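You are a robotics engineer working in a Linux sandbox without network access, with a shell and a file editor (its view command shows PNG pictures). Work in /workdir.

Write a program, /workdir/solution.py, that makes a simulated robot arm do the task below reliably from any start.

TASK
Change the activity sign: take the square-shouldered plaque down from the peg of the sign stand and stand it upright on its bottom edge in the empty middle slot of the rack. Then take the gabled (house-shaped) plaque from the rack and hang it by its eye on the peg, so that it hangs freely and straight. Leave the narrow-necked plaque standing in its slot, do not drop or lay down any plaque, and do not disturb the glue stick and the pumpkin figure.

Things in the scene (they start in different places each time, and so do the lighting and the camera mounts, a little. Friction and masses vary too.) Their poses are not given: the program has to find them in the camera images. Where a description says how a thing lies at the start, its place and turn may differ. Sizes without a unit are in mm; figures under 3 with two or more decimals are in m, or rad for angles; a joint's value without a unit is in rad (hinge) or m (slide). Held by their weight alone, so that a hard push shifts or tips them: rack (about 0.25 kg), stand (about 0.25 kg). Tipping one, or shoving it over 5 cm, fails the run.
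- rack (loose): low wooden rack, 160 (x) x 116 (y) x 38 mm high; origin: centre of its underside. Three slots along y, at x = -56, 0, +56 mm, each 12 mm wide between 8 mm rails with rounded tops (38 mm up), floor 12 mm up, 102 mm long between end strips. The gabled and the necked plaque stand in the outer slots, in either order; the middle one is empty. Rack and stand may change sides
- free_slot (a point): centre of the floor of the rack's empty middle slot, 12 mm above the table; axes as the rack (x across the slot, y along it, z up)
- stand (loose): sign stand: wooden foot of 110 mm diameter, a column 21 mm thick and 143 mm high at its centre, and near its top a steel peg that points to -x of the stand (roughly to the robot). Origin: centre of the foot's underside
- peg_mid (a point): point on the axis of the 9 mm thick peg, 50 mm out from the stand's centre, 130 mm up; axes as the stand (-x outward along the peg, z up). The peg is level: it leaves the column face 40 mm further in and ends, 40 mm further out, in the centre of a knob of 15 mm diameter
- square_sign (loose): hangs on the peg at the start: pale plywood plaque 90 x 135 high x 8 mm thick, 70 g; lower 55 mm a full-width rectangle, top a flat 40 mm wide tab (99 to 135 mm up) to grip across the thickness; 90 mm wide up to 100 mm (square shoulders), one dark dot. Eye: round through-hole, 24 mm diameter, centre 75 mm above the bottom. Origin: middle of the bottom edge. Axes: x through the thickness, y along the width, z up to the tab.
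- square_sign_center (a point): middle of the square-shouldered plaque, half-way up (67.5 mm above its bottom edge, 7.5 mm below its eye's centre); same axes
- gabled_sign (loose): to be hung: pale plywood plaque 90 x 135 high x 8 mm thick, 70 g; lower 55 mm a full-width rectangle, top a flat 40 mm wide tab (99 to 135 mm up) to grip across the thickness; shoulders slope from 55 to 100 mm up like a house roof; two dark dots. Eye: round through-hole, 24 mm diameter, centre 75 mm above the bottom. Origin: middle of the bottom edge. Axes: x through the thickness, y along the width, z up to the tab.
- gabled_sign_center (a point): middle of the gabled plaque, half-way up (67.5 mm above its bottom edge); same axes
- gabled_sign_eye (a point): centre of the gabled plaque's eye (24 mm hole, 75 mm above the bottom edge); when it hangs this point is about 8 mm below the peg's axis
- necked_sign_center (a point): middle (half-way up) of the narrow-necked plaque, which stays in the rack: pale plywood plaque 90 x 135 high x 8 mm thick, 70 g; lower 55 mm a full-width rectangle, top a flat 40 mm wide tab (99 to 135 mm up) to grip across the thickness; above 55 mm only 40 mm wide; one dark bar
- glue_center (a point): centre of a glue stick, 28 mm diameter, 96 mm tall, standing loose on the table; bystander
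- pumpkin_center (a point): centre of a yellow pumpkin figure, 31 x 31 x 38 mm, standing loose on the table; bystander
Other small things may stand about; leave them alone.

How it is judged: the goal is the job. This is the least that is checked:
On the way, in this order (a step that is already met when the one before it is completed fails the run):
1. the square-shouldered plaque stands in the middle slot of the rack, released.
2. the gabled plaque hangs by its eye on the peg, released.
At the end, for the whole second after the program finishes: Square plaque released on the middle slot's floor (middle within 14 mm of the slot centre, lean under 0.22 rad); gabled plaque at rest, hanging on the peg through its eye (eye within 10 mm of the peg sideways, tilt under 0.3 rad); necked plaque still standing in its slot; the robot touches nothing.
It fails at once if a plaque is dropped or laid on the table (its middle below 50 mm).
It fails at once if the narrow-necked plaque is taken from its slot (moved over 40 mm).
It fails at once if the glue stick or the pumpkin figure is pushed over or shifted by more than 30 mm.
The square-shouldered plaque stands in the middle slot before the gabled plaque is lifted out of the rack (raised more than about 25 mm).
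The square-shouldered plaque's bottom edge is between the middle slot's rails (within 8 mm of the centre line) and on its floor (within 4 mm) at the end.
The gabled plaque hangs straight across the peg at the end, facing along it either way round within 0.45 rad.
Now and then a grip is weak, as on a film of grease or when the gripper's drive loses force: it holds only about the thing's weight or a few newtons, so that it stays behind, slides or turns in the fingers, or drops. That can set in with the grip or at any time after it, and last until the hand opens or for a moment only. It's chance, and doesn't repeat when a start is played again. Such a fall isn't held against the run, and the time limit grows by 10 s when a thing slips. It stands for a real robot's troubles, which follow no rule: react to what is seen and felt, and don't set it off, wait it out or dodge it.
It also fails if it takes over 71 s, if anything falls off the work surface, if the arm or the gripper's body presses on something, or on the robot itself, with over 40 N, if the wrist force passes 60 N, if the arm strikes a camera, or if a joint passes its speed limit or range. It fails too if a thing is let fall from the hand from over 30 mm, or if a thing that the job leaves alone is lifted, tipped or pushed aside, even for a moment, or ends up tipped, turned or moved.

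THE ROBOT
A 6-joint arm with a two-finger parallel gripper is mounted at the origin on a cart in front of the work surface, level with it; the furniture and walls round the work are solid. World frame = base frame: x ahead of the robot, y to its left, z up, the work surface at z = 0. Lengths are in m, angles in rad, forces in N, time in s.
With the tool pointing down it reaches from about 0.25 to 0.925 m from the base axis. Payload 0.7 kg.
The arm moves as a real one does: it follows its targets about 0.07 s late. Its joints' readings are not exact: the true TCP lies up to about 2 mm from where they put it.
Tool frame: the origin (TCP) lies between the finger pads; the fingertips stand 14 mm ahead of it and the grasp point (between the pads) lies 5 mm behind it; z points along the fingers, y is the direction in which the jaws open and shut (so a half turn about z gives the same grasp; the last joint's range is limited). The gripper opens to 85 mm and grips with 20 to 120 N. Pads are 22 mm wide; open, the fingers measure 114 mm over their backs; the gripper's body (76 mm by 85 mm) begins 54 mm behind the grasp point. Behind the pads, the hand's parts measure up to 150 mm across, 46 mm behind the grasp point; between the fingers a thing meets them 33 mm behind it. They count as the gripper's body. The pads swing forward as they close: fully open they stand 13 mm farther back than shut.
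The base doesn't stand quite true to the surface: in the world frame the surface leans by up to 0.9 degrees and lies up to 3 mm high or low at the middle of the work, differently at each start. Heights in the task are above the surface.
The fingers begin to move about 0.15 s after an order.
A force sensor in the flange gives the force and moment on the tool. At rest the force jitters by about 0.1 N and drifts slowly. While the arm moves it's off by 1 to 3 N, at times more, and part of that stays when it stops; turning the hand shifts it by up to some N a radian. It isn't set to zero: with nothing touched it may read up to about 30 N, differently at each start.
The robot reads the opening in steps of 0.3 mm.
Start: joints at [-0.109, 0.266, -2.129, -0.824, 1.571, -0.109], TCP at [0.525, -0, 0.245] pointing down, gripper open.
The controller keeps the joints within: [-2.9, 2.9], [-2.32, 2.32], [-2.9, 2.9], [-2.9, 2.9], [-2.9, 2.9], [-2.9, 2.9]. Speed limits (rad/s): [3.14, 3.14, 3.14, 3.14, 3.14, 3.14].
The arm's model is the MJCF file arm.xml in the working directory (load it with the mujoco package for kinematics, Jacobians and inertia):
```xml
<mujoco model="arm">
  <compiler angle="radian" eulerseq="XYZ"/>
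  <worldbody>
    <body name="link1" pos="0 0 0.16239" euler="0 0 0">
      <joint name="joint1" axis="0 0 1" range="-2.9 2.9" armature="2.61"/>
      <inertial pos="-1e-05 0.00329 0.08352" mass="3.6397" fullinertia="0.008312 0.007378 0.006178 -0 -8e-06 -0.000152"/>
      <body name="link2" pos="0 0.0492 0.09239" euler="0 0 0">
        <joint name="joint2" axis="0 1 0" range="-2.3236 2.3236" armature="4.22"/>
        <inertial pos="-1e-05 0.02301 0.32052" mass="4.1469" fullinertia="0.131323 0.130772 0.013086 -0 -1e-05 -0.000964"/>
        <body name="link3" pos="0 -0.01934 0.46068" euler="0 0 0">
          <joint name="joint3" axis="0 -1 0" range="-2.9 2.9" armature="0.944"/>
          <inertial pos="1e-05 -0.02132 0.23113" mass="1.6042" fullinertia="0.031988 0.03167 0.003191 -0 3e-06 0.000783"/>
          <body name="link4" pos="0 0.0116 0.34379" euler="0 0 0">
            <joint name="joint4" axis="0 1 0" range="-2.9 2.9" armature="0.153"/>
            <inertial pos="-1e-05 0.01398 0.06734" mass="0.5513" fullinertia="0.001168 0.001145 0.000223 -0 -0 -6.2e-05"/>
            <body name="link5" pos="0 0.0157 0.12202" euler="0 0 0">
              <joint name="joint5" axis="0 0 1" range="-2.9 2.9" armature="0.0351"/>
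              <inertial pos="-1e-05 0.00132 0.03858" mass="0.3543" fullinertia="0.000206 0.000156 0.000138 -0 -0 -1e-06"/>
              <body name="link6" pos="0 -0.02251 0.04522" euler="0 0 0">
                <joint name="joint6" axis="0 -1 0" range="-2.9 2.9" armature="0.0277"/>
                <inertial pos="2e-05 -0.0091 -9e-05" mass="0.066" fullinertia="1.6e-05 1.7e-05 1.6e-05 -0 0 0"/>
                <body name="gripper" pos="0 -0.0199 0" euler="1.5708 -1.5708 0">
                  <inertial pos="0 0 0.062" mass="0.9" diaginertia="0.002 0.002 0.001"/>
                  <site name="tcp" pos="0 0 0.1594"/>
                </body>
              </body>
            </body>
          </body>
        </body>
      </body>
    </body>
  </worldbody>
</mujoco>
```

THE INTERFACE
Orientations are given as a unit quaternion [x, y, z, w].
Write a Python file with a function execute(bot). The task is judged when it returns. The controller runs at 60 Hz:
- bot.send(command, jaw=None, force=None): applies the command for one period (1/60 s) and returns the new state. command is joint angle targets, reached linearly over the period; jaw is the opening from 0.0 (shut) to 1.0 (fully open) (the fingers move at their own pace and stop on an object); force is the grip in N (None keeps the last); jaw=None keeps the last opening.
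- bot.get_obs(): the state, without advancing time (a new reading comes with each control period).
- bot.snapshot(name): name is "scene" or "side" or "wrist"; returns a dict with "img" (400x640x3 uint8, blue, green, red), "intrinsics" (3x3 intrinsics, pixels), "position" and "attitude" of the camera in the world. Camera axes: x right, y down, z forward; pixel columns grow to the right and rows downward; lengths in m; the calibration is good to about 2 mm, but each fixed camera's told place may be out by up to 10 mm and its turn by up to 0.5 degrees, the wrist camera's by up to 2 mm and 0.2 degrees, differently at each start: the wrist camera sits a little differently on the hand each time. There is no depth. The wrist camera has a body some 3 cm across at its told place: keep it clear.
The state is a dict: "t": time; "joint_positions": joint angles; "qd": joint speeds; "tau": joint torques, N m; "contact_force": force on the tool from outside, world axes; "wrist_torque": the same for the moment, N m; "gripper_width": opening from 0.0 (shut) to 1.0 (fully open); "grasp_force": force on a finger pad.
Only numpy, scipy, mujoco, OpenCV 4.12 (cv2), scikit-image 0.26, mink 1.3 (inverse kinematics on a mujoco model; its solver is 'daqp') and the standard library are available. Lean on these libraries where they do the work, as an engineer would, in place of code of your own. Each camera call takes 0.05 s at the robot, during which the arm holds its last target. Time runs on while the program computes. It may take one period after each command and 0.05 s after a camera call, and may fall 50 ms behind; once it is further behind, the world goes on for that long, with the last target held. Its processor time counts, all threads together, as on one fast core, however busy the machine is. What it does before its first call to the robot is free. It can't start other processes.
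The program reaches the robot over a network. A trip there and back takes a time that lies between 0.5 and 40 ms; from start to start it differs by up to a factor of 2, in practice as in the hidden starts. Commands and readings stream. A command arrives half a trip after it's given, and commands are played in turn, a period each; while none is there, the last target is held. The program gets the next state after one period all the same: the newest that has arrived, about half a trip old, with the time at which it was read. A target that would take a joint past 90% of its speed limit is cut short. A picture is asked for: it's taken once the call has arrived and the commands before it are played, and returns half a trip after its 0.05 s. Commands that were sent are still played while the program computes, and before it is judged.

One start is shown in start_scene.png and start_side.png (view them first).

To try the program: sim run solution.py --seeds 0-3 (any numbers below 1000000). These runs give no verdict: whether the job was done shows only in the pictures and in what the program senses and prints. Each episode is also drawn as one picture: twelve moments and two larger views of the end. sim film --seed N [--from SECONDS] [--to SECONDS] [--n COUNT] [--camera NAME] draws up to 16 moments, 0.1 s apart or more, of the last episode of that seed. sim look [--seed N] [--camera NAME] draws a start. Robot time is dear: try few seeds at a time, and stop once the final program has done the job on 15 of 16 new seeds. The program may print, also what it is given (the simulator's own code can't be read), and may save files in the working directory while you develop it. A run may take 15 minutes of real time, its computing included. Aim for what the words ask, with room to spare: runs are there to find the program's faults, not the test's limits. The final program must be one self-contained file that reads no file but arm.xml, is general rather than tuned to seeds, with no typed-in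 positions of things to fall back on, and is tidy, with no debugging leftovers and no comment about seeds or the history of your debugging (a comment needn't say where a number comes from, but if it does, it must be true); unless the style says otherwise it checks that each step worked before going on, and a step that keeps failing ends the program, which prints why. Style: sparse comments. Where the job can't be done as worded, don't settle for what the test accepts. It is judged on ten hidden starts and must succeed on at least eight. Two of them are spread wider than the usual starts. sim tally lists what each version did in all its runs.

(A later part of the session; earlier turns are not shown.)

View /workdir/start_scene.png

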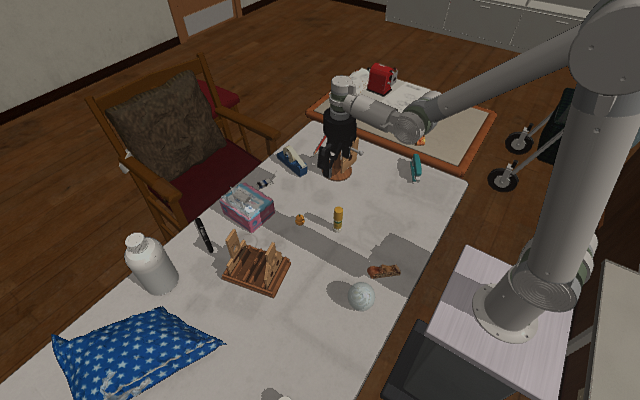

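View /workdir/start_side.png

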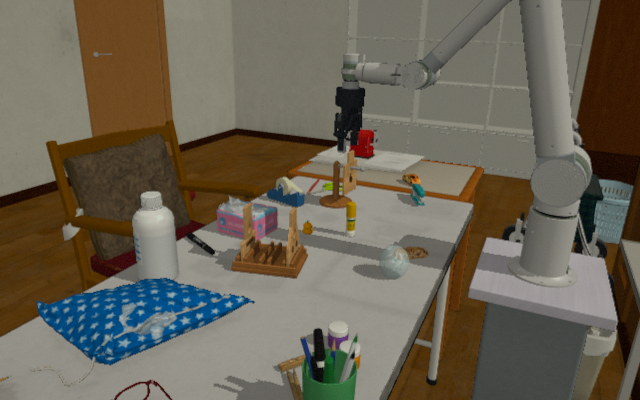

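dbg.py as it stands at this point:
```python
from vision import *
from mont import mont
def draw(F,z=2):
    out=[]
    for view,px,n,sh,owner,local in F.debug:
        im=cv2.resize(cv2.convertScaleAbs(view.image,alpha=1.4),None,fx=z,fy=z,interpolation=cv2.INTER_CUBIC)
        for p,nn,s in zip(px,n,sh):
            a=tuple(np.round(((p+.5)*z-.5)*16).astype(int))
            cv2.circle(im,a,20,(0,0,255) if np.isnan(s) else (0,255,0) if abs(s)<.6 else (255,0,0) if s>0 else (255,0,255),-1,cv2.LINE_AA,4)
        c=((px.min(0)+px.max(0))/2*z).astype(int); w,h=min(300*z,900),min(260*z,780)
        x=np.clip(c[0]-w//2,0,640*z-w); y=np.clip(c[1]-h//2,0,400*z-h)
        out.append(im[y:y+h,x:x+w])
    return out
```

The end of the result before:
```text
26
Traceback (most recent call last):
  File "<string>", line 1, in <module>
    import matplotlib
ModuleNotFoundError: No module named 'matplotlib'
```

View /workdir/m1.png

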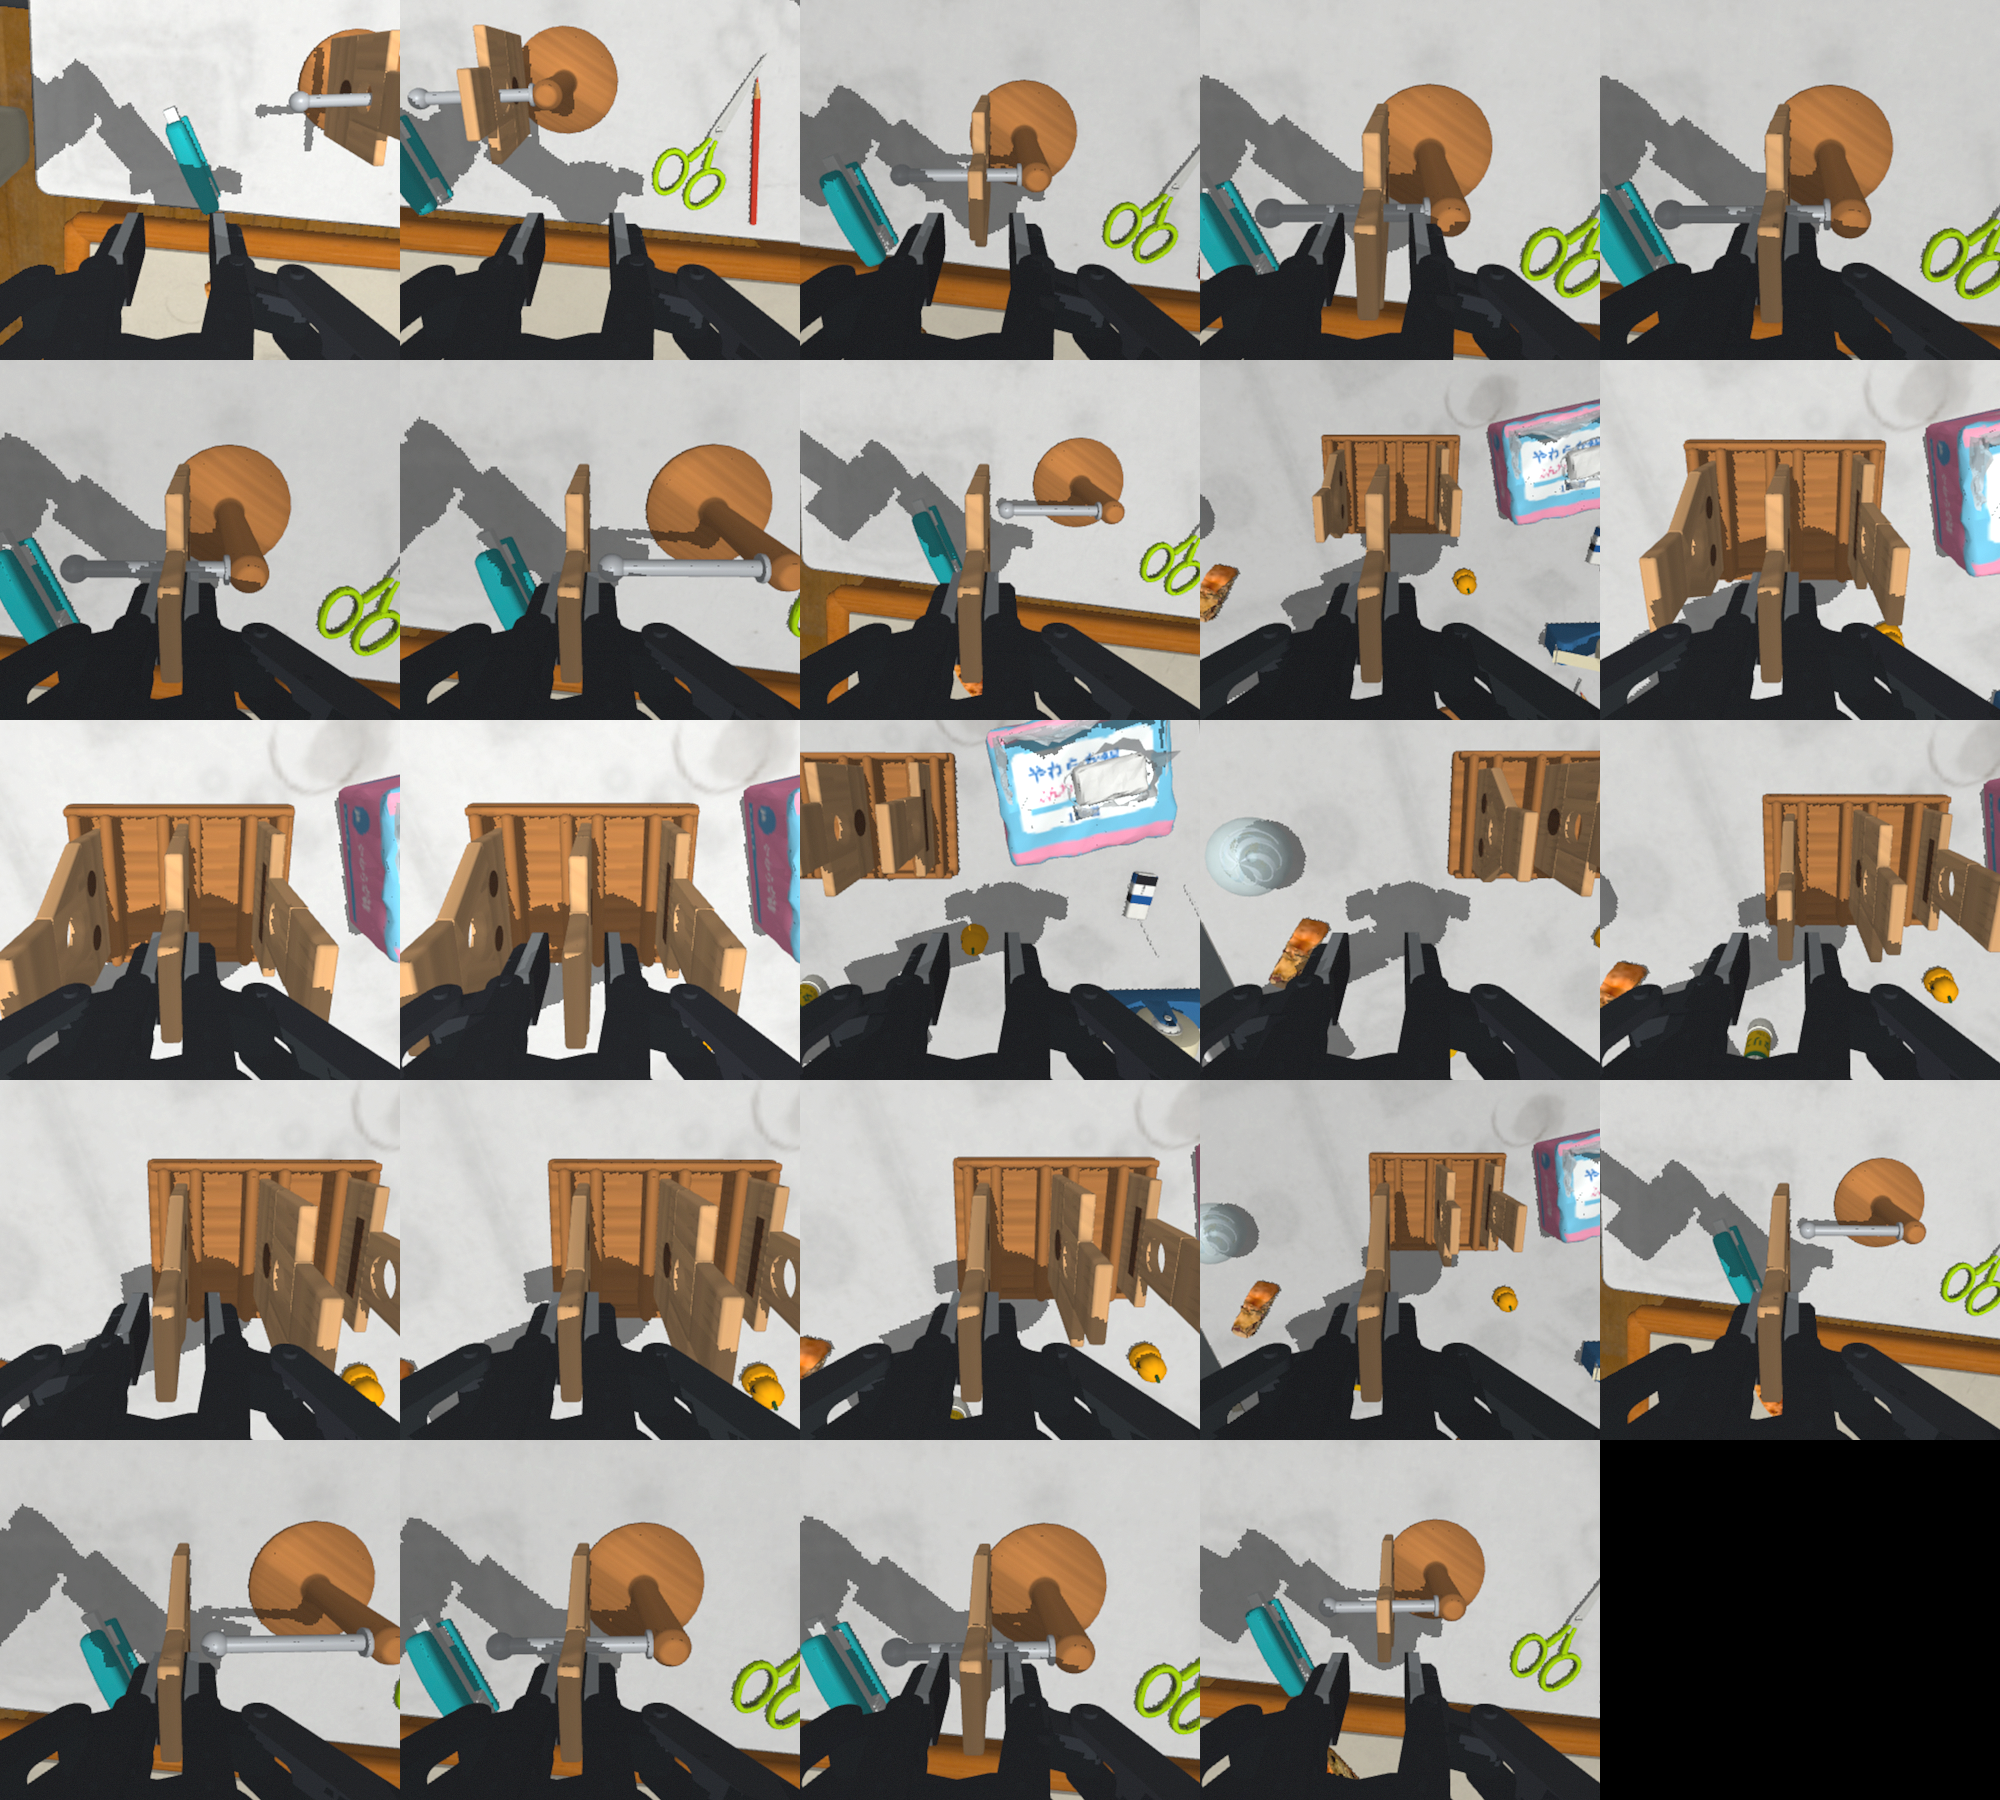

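```bash
cd /workdir; cat > plot.py <<'E'
import cv2,numpy as np
def plot(t,panels,fn,marks=()):
    W,H=1800,220; out=[]
    for name,Y in panels:
        Y=np.array(Y,float).reshape(len(t),-1); im=np.full((H,W,3),255,np.uint8); lo,hi=Y.min(),Y.max()+1e-9
        X=lambda t_:((np.array(t_)-t[0])/(t[-1]-t[0])*(W-1)).astype(int)
        for s in range(int(t[0])+1,int(t[-1])+1): cv2.line(im,(int(X(s)),0),(int(X(s)),H),(225,225,225)); cv2.putText(im,str(s),(int(X(s)),H-3),0,.4,(0,0,0))
        for s in marks: cv2.line(im,(int(X(s)),0),(int(X(s)),H),(0,200,255))
        y0=int((hi-0)/(hi-lo)*(H-1)); cv2.line(im,(0,y0),(W,y0),(150,150,150))
        for y,c in zip(Y.T,[(0,0,255),(0,150,0),(255,0,0)]): cv2.polylines(im,[np.c_[X(t),((hi-y)/(hi-lo)*(H-1))].astype(np.int32)],False,c)
        cv2.putText(im,f'{name} {lo:.3f}..{hi:.3f}',(5,15),0,.5,(0,0,0)); out.append(im)
    cv2.imwrite(fn,np.vstack(out))
if __name__=='__main__':
    import sys,pickle,collect
    l,o=pickle.load(open(sys.argv[1],'rb'))
    if len(sys.argv)>2: l=[x for x in l if float(sys.argv[2])<x[2]['t']<float(sys.argv[3])]
    t=np.array([x[2]['t'] for x in l]); g=lambda k:np.array([x[2][k] for x in l])
    P=np.array([collect.fk(q)[0] for q in g('joint_positions')]); C=np.array([collect.fk(x[0])[0] for x in l])
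    plot(t,[('pos',P-P.mean(0)),('err mm',np.clip((P-C)*1e3,-3,3)),('F',g('contact_force')-g('contact_force')[0]),('M',g('wrist_torque')),('grip',g('grasp_force')),('w',np.minimum(g('gripper_width')*85,35))],'m2.png',[s['obs']['t'] for s in o])
E
python plot.py $(ls data/r_*|tail -1)
cat > t2.py <<'E'
from dbg import *
import pickle,glob,time,collect
np.set_printoptions(precision=4,suppress=True,linewidth=150)
l,o=pickle.load(open(sorted(glob.glob('data/r_*'))[0],'rb'))
p,R=collect.fk(o[0]['obs']['joint_positions']); H=np.eye(4);H[:3,:3]=R;H[:3,3]=p
mount=inv(H)@pose(o[0]['position'],Rotation.from_quat(o[0]['attitude']).as_rotvec())
def run(**kw):
    V=[View(s,mount,s['obs']['gripper_width']*.085) for s in o]
    F=Fitter(**kw)
    table=Frame(None,pose((.52,0,0)),[1e-6,1e-6,.003,.01,.01,1e-6])
    lo=[.05,.05,1e-5,1e-5,1e-5,1]
    stand=Frame(table,pose((.042,-.268,0),(0,0,.139)),lo)
    eye=Frame(stand,pose((-.0365,0,.1225)),[.02,.002,.0005,.05,.05,.2])
    sq=Frame(eye,pose((0,0,-.075)),[1e-6]*6)
    G=np.array([[0,1,0,0],[1,0,0,0],[0,0,-1,.113],[0,0,0,1.]])
    for i in (2,3,4,5): V[i].things=dict(stand=stand,square=sq)
    for i in (8,9): V[i].things=dict(stand=stand,square=Frame(V[i].hand,inv(G),[.003]*6))
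    for i in (21,22): V[i].things=dict(stand=stand,gabled=Frame(V[i].hand,inv(G),[.003]*6))
    W=[V[i] for i in (2,3,4,5,8,9,21,22)]
    r=F.fit(W,['stand','square','gabled'],(6,4,3,3,3))
    e=np.concatenate([d[3][d[4]==0] for d in F.debug]); print(kw,r['stand'],np.nanmean(np.minimum(abs(e),1.5)),np.nanmedian(e),stand.offset,table.offset[2:5])
    return F
if __name__=='__main__':
  for foot in (6,8,9,10,12): run(foot=foot)
  mont(draw(run(foot=9),3),'m1.png',3)
E
python t2.py
```

View /workdir/m2.png

View /workdir/m1.png

```text
{'foot': 6} 0.9332247557003257 0.26712144492036205 -0.10837304592132568 [ 0.0007 -0.0001 -0.     -0.     -0.      0.0041] [-0.0028  0.0018 -0.0021]
{'foot': 8} 0.9220985691573926 0.347493921857507 -0.20615887641906738 [ 0.0006 -0.0001 -0.     -0.      0.      0.0004] [-0.003   0.004   0.0048]
{'foot': 9} 0.9160063391442155 0.4053086505775832 -0.2656936049461365 [ 0.0005 -0.0001 -0.     -0.      0.     -0.0007] [-0.0031  0.0046  0.0074]
{'foot': 10} 0.9049128367670365 0.482253353129949 -0.3551478385925293 [ 0.0004 -0.0001 -0.     -0.      0.     -0.0019] [-0.0031  0.0045  0.0087]
{'foot': 12} 0.7451923076923077 0.6002683162289848 -0.29621410369873047 [ 0.0006 -0.0002 -0.     -0.     -0.      0.003 ] [-0.0032  0.0009 -0.0001]
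{'foot': 9} 0.9160063391442155 0.4053086505775832 -0.2656936049461365 [ 0.0005 -0.0001 -0.     -0.      0.     -0.0007] [-0.0031  0.0046  0.0074]
```

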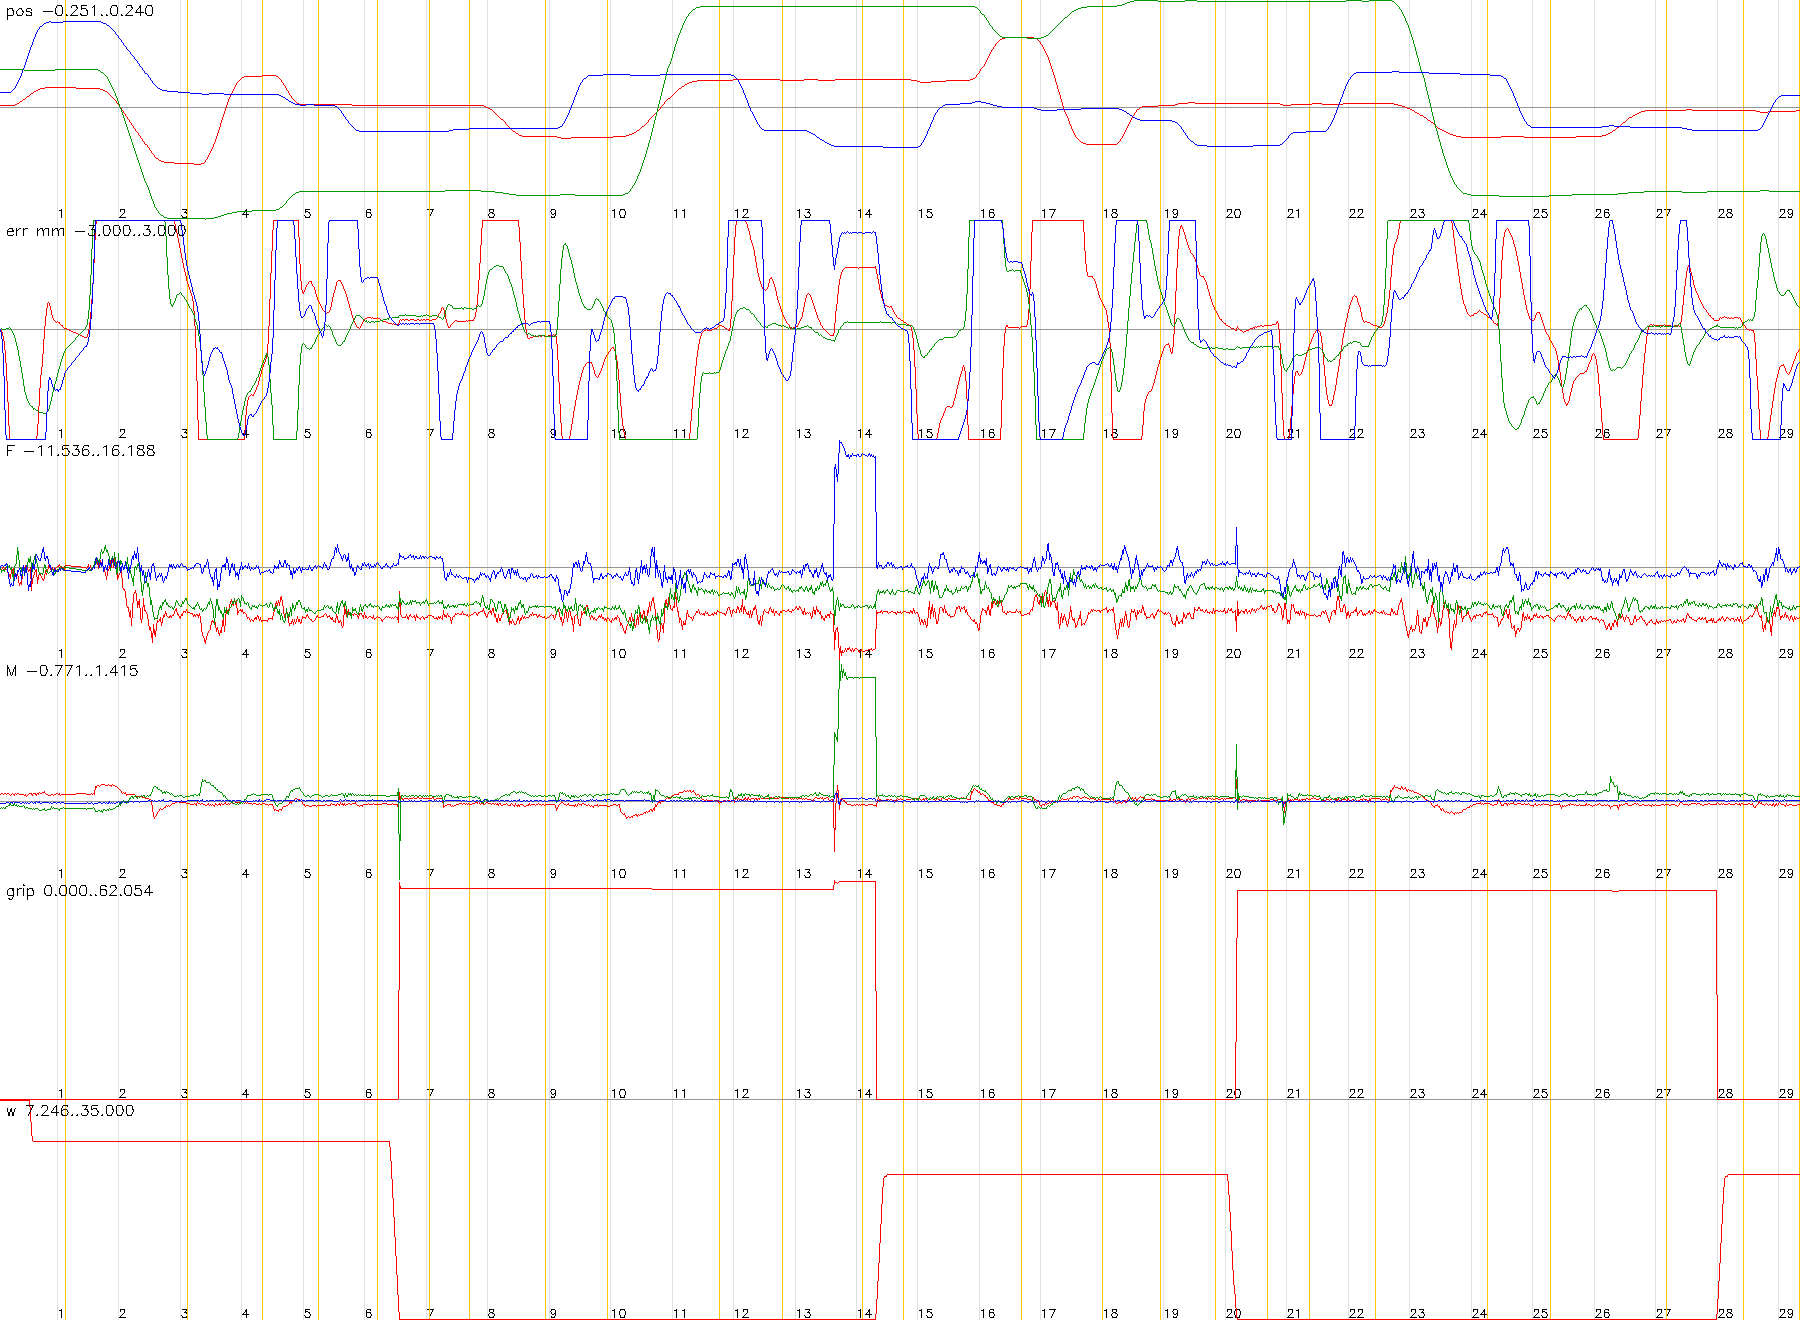

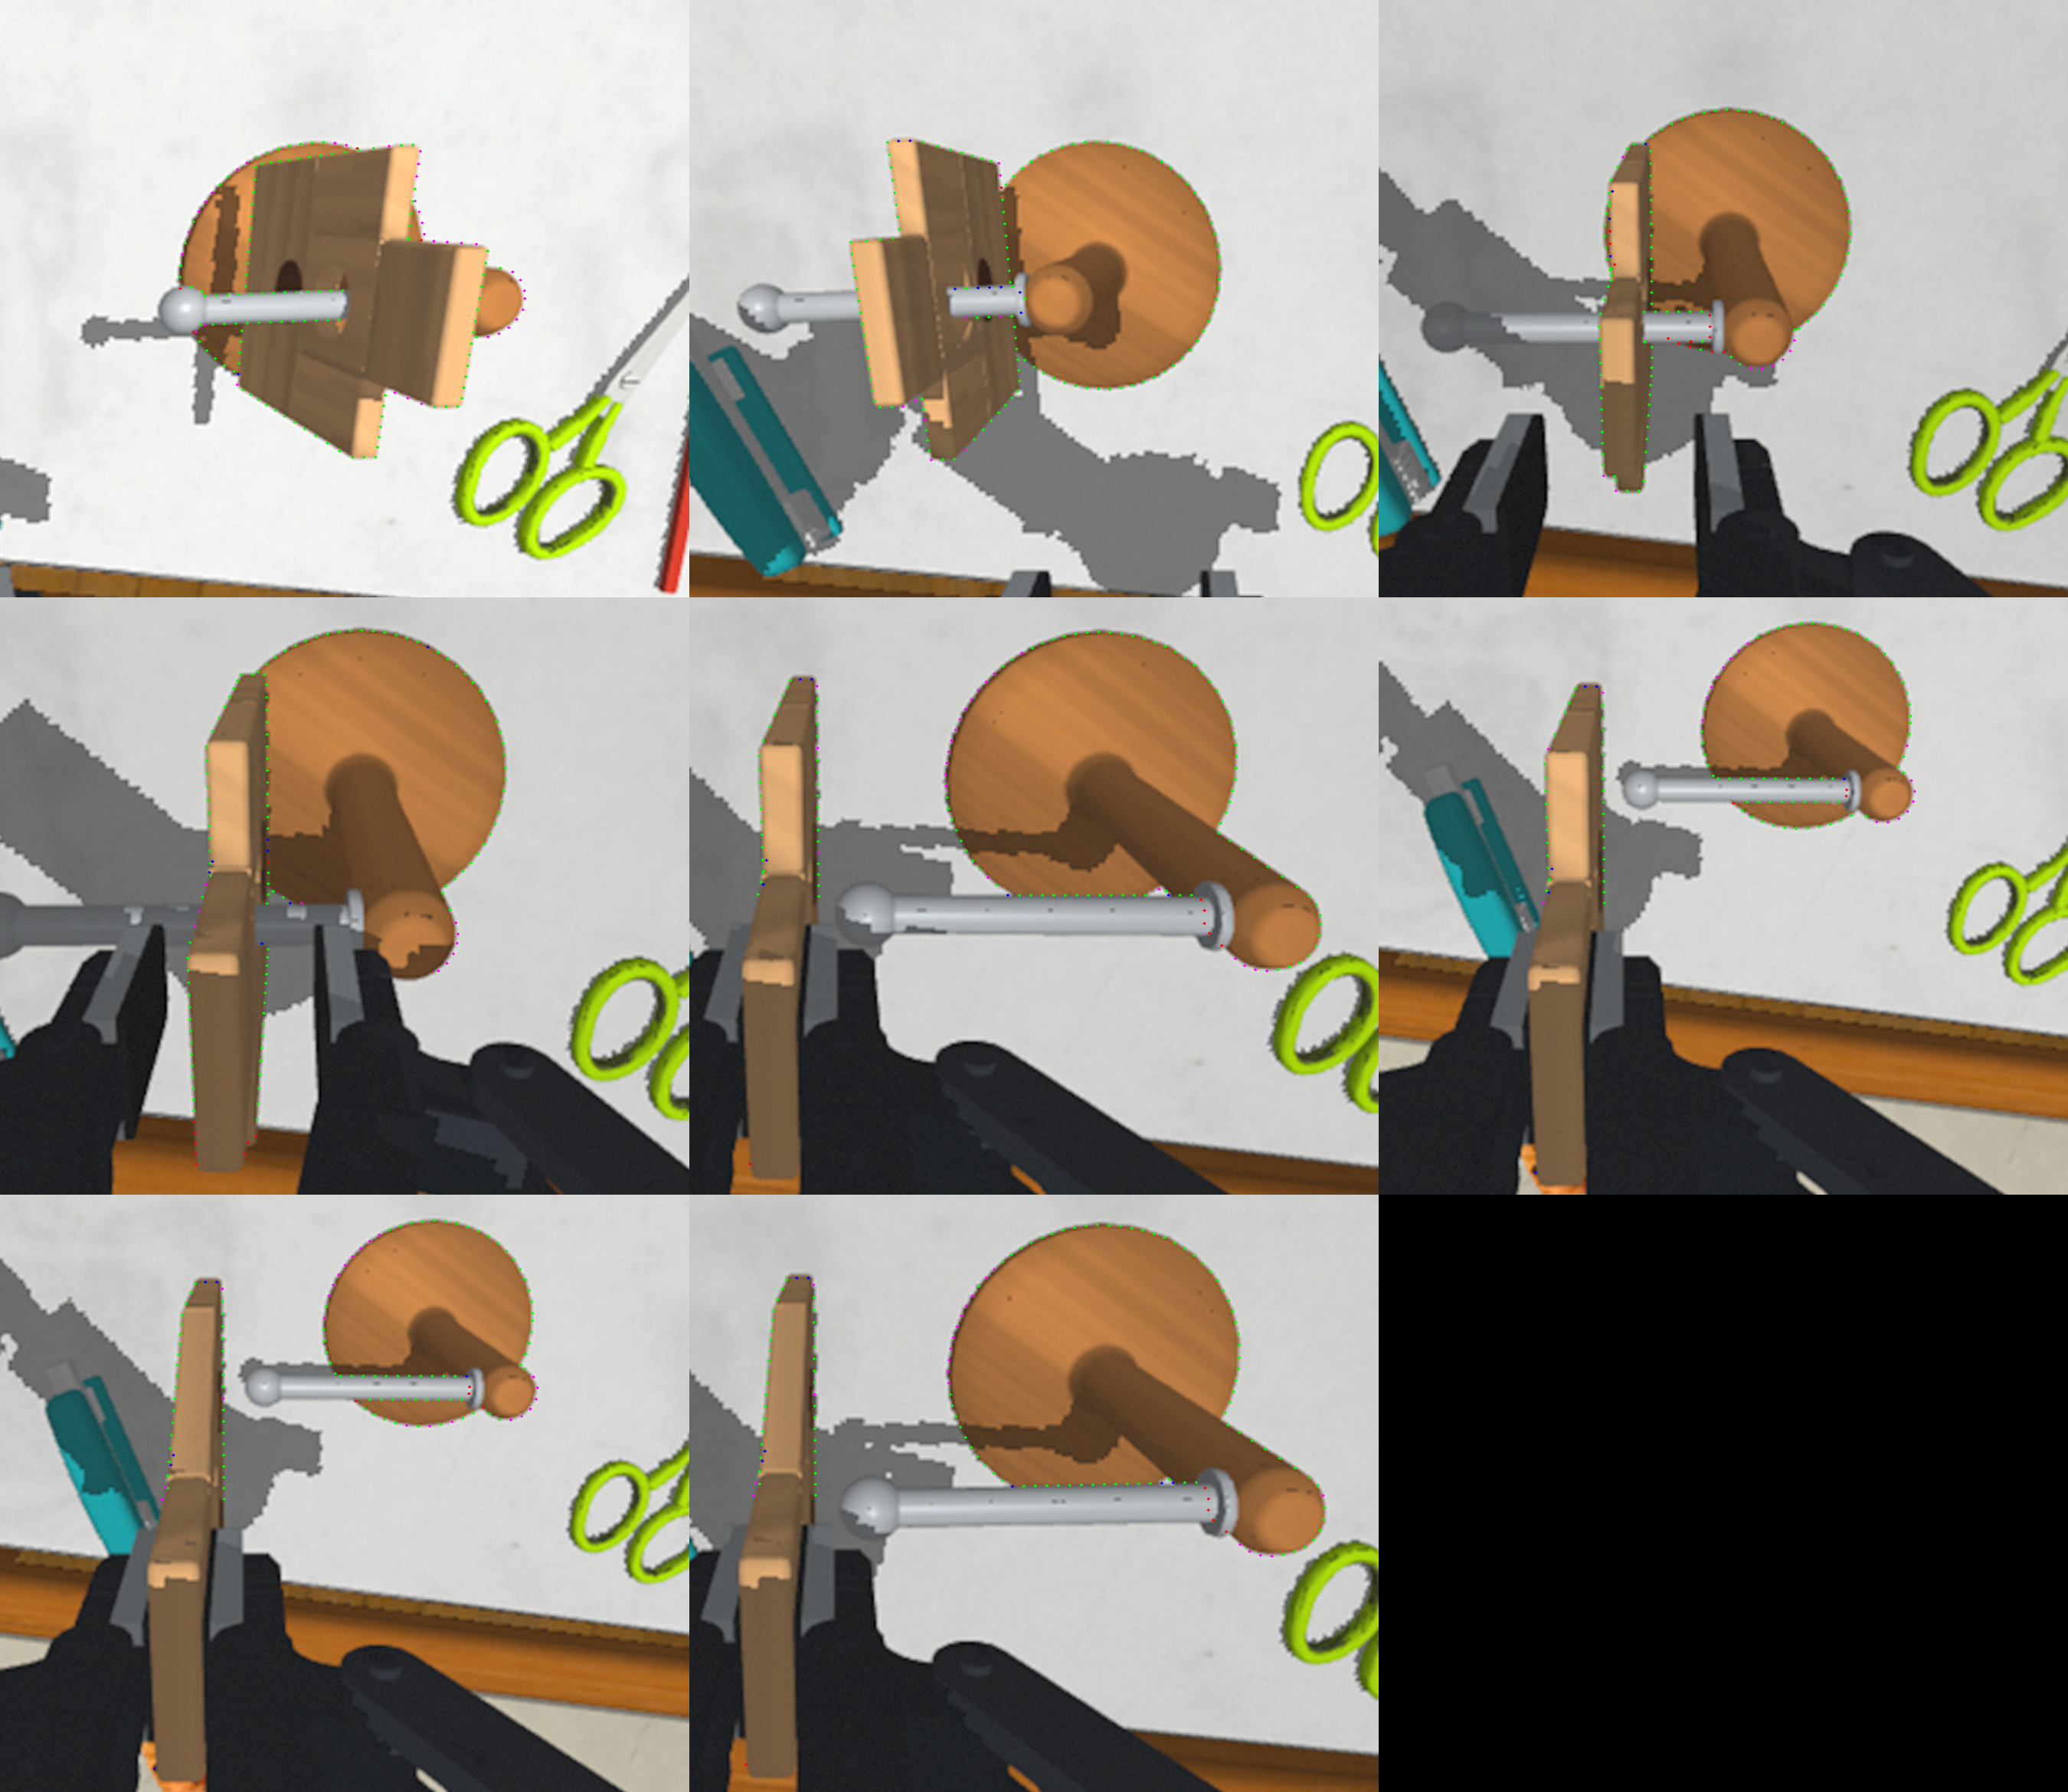

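```bash
cd /workdir; cat > t3.py <<'E'
import pickle,glob,sys,numpy as np,collect
from plot import plot
l,o=pickle.load(open(sorted(glob.glob('data/r_*'))[int(sys.argv[1])],'rb'))
t=np.array([x[2]['t'] for x in l]); Q=np.array([x[2]['joint_positions'] for x in l]); C=np.array([x[0] for x in l])
print(np.round(np.diff(t)[:80],3))
best=[]
for lag in np.arange(0,.2,.005):
    Cd=np.array([np.interp(t-lag,t,c) for c in C.T]).T; best.append((np.abs(Q-Cd).mean(0),lag))
E=np.array([b[0] for b in best]); print([best[i][1] for i in E.argmin(0)])
lag=best[E[:,:3].sum(1).argmin()][1]; Cd=np.array([np.interp(t-lag,t,c) for c in C.T]).T
m=(t>float(sys.argv[2]))&(t<float(sys.argv[3])); V=np.gradient(Cd,t,axis=0)
P=np.array([collect.fk(q)[0]-collect.fk(c)[0] for q,c in zip(Q,Cd)])
plot(t[m],[(f'j{j+1}',np.c_[np.clip((Q-Cd)[m,j]*1e3,-6,6),np.clip(V[m,j]*20,-4,4)]) for j in range(6)]+[('xyz',np.clip(P[m]*1e3,-4,4))],'m2.png')
E
python t3.py 0 17 29
```

View /workdir/m2.png

```text
[0.017 0.017 0.017 0.017 0.017 0.017 0.017 0.017 0.017 0.017 0.017 0.017
 0.017 0.017 0.017 0.017 0.017 0.017 0.017 0.017 0.017 0.017 0.017 0.017
 0.017 0.017 0.017 0.017 0.017 0.017 0.017 0.017 0.017 0.017 0.017 0.017
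 0.017 0.017 0.017 0.017 0.017 0.017 0.017 0.017 0.017 0.017 0.017 0.017
 0.017 0.017 0.017 0.017 0.017 0.017 0.017 0.017 0.017 0.017 0.017 0.017
 0.017 0.017 0.017 0.017 0.325 0.017 0.017 0.017 0.017 0.017 0.017 0.017
 0.017 0.017 0.017 0.017 0.017 0.017 0.017 0.017]
[np.float64(0.08), np.float64(0.08), np.float64(0.075), np.float64(0.07), np.float64(0.07), np.float64(0.07)]
```

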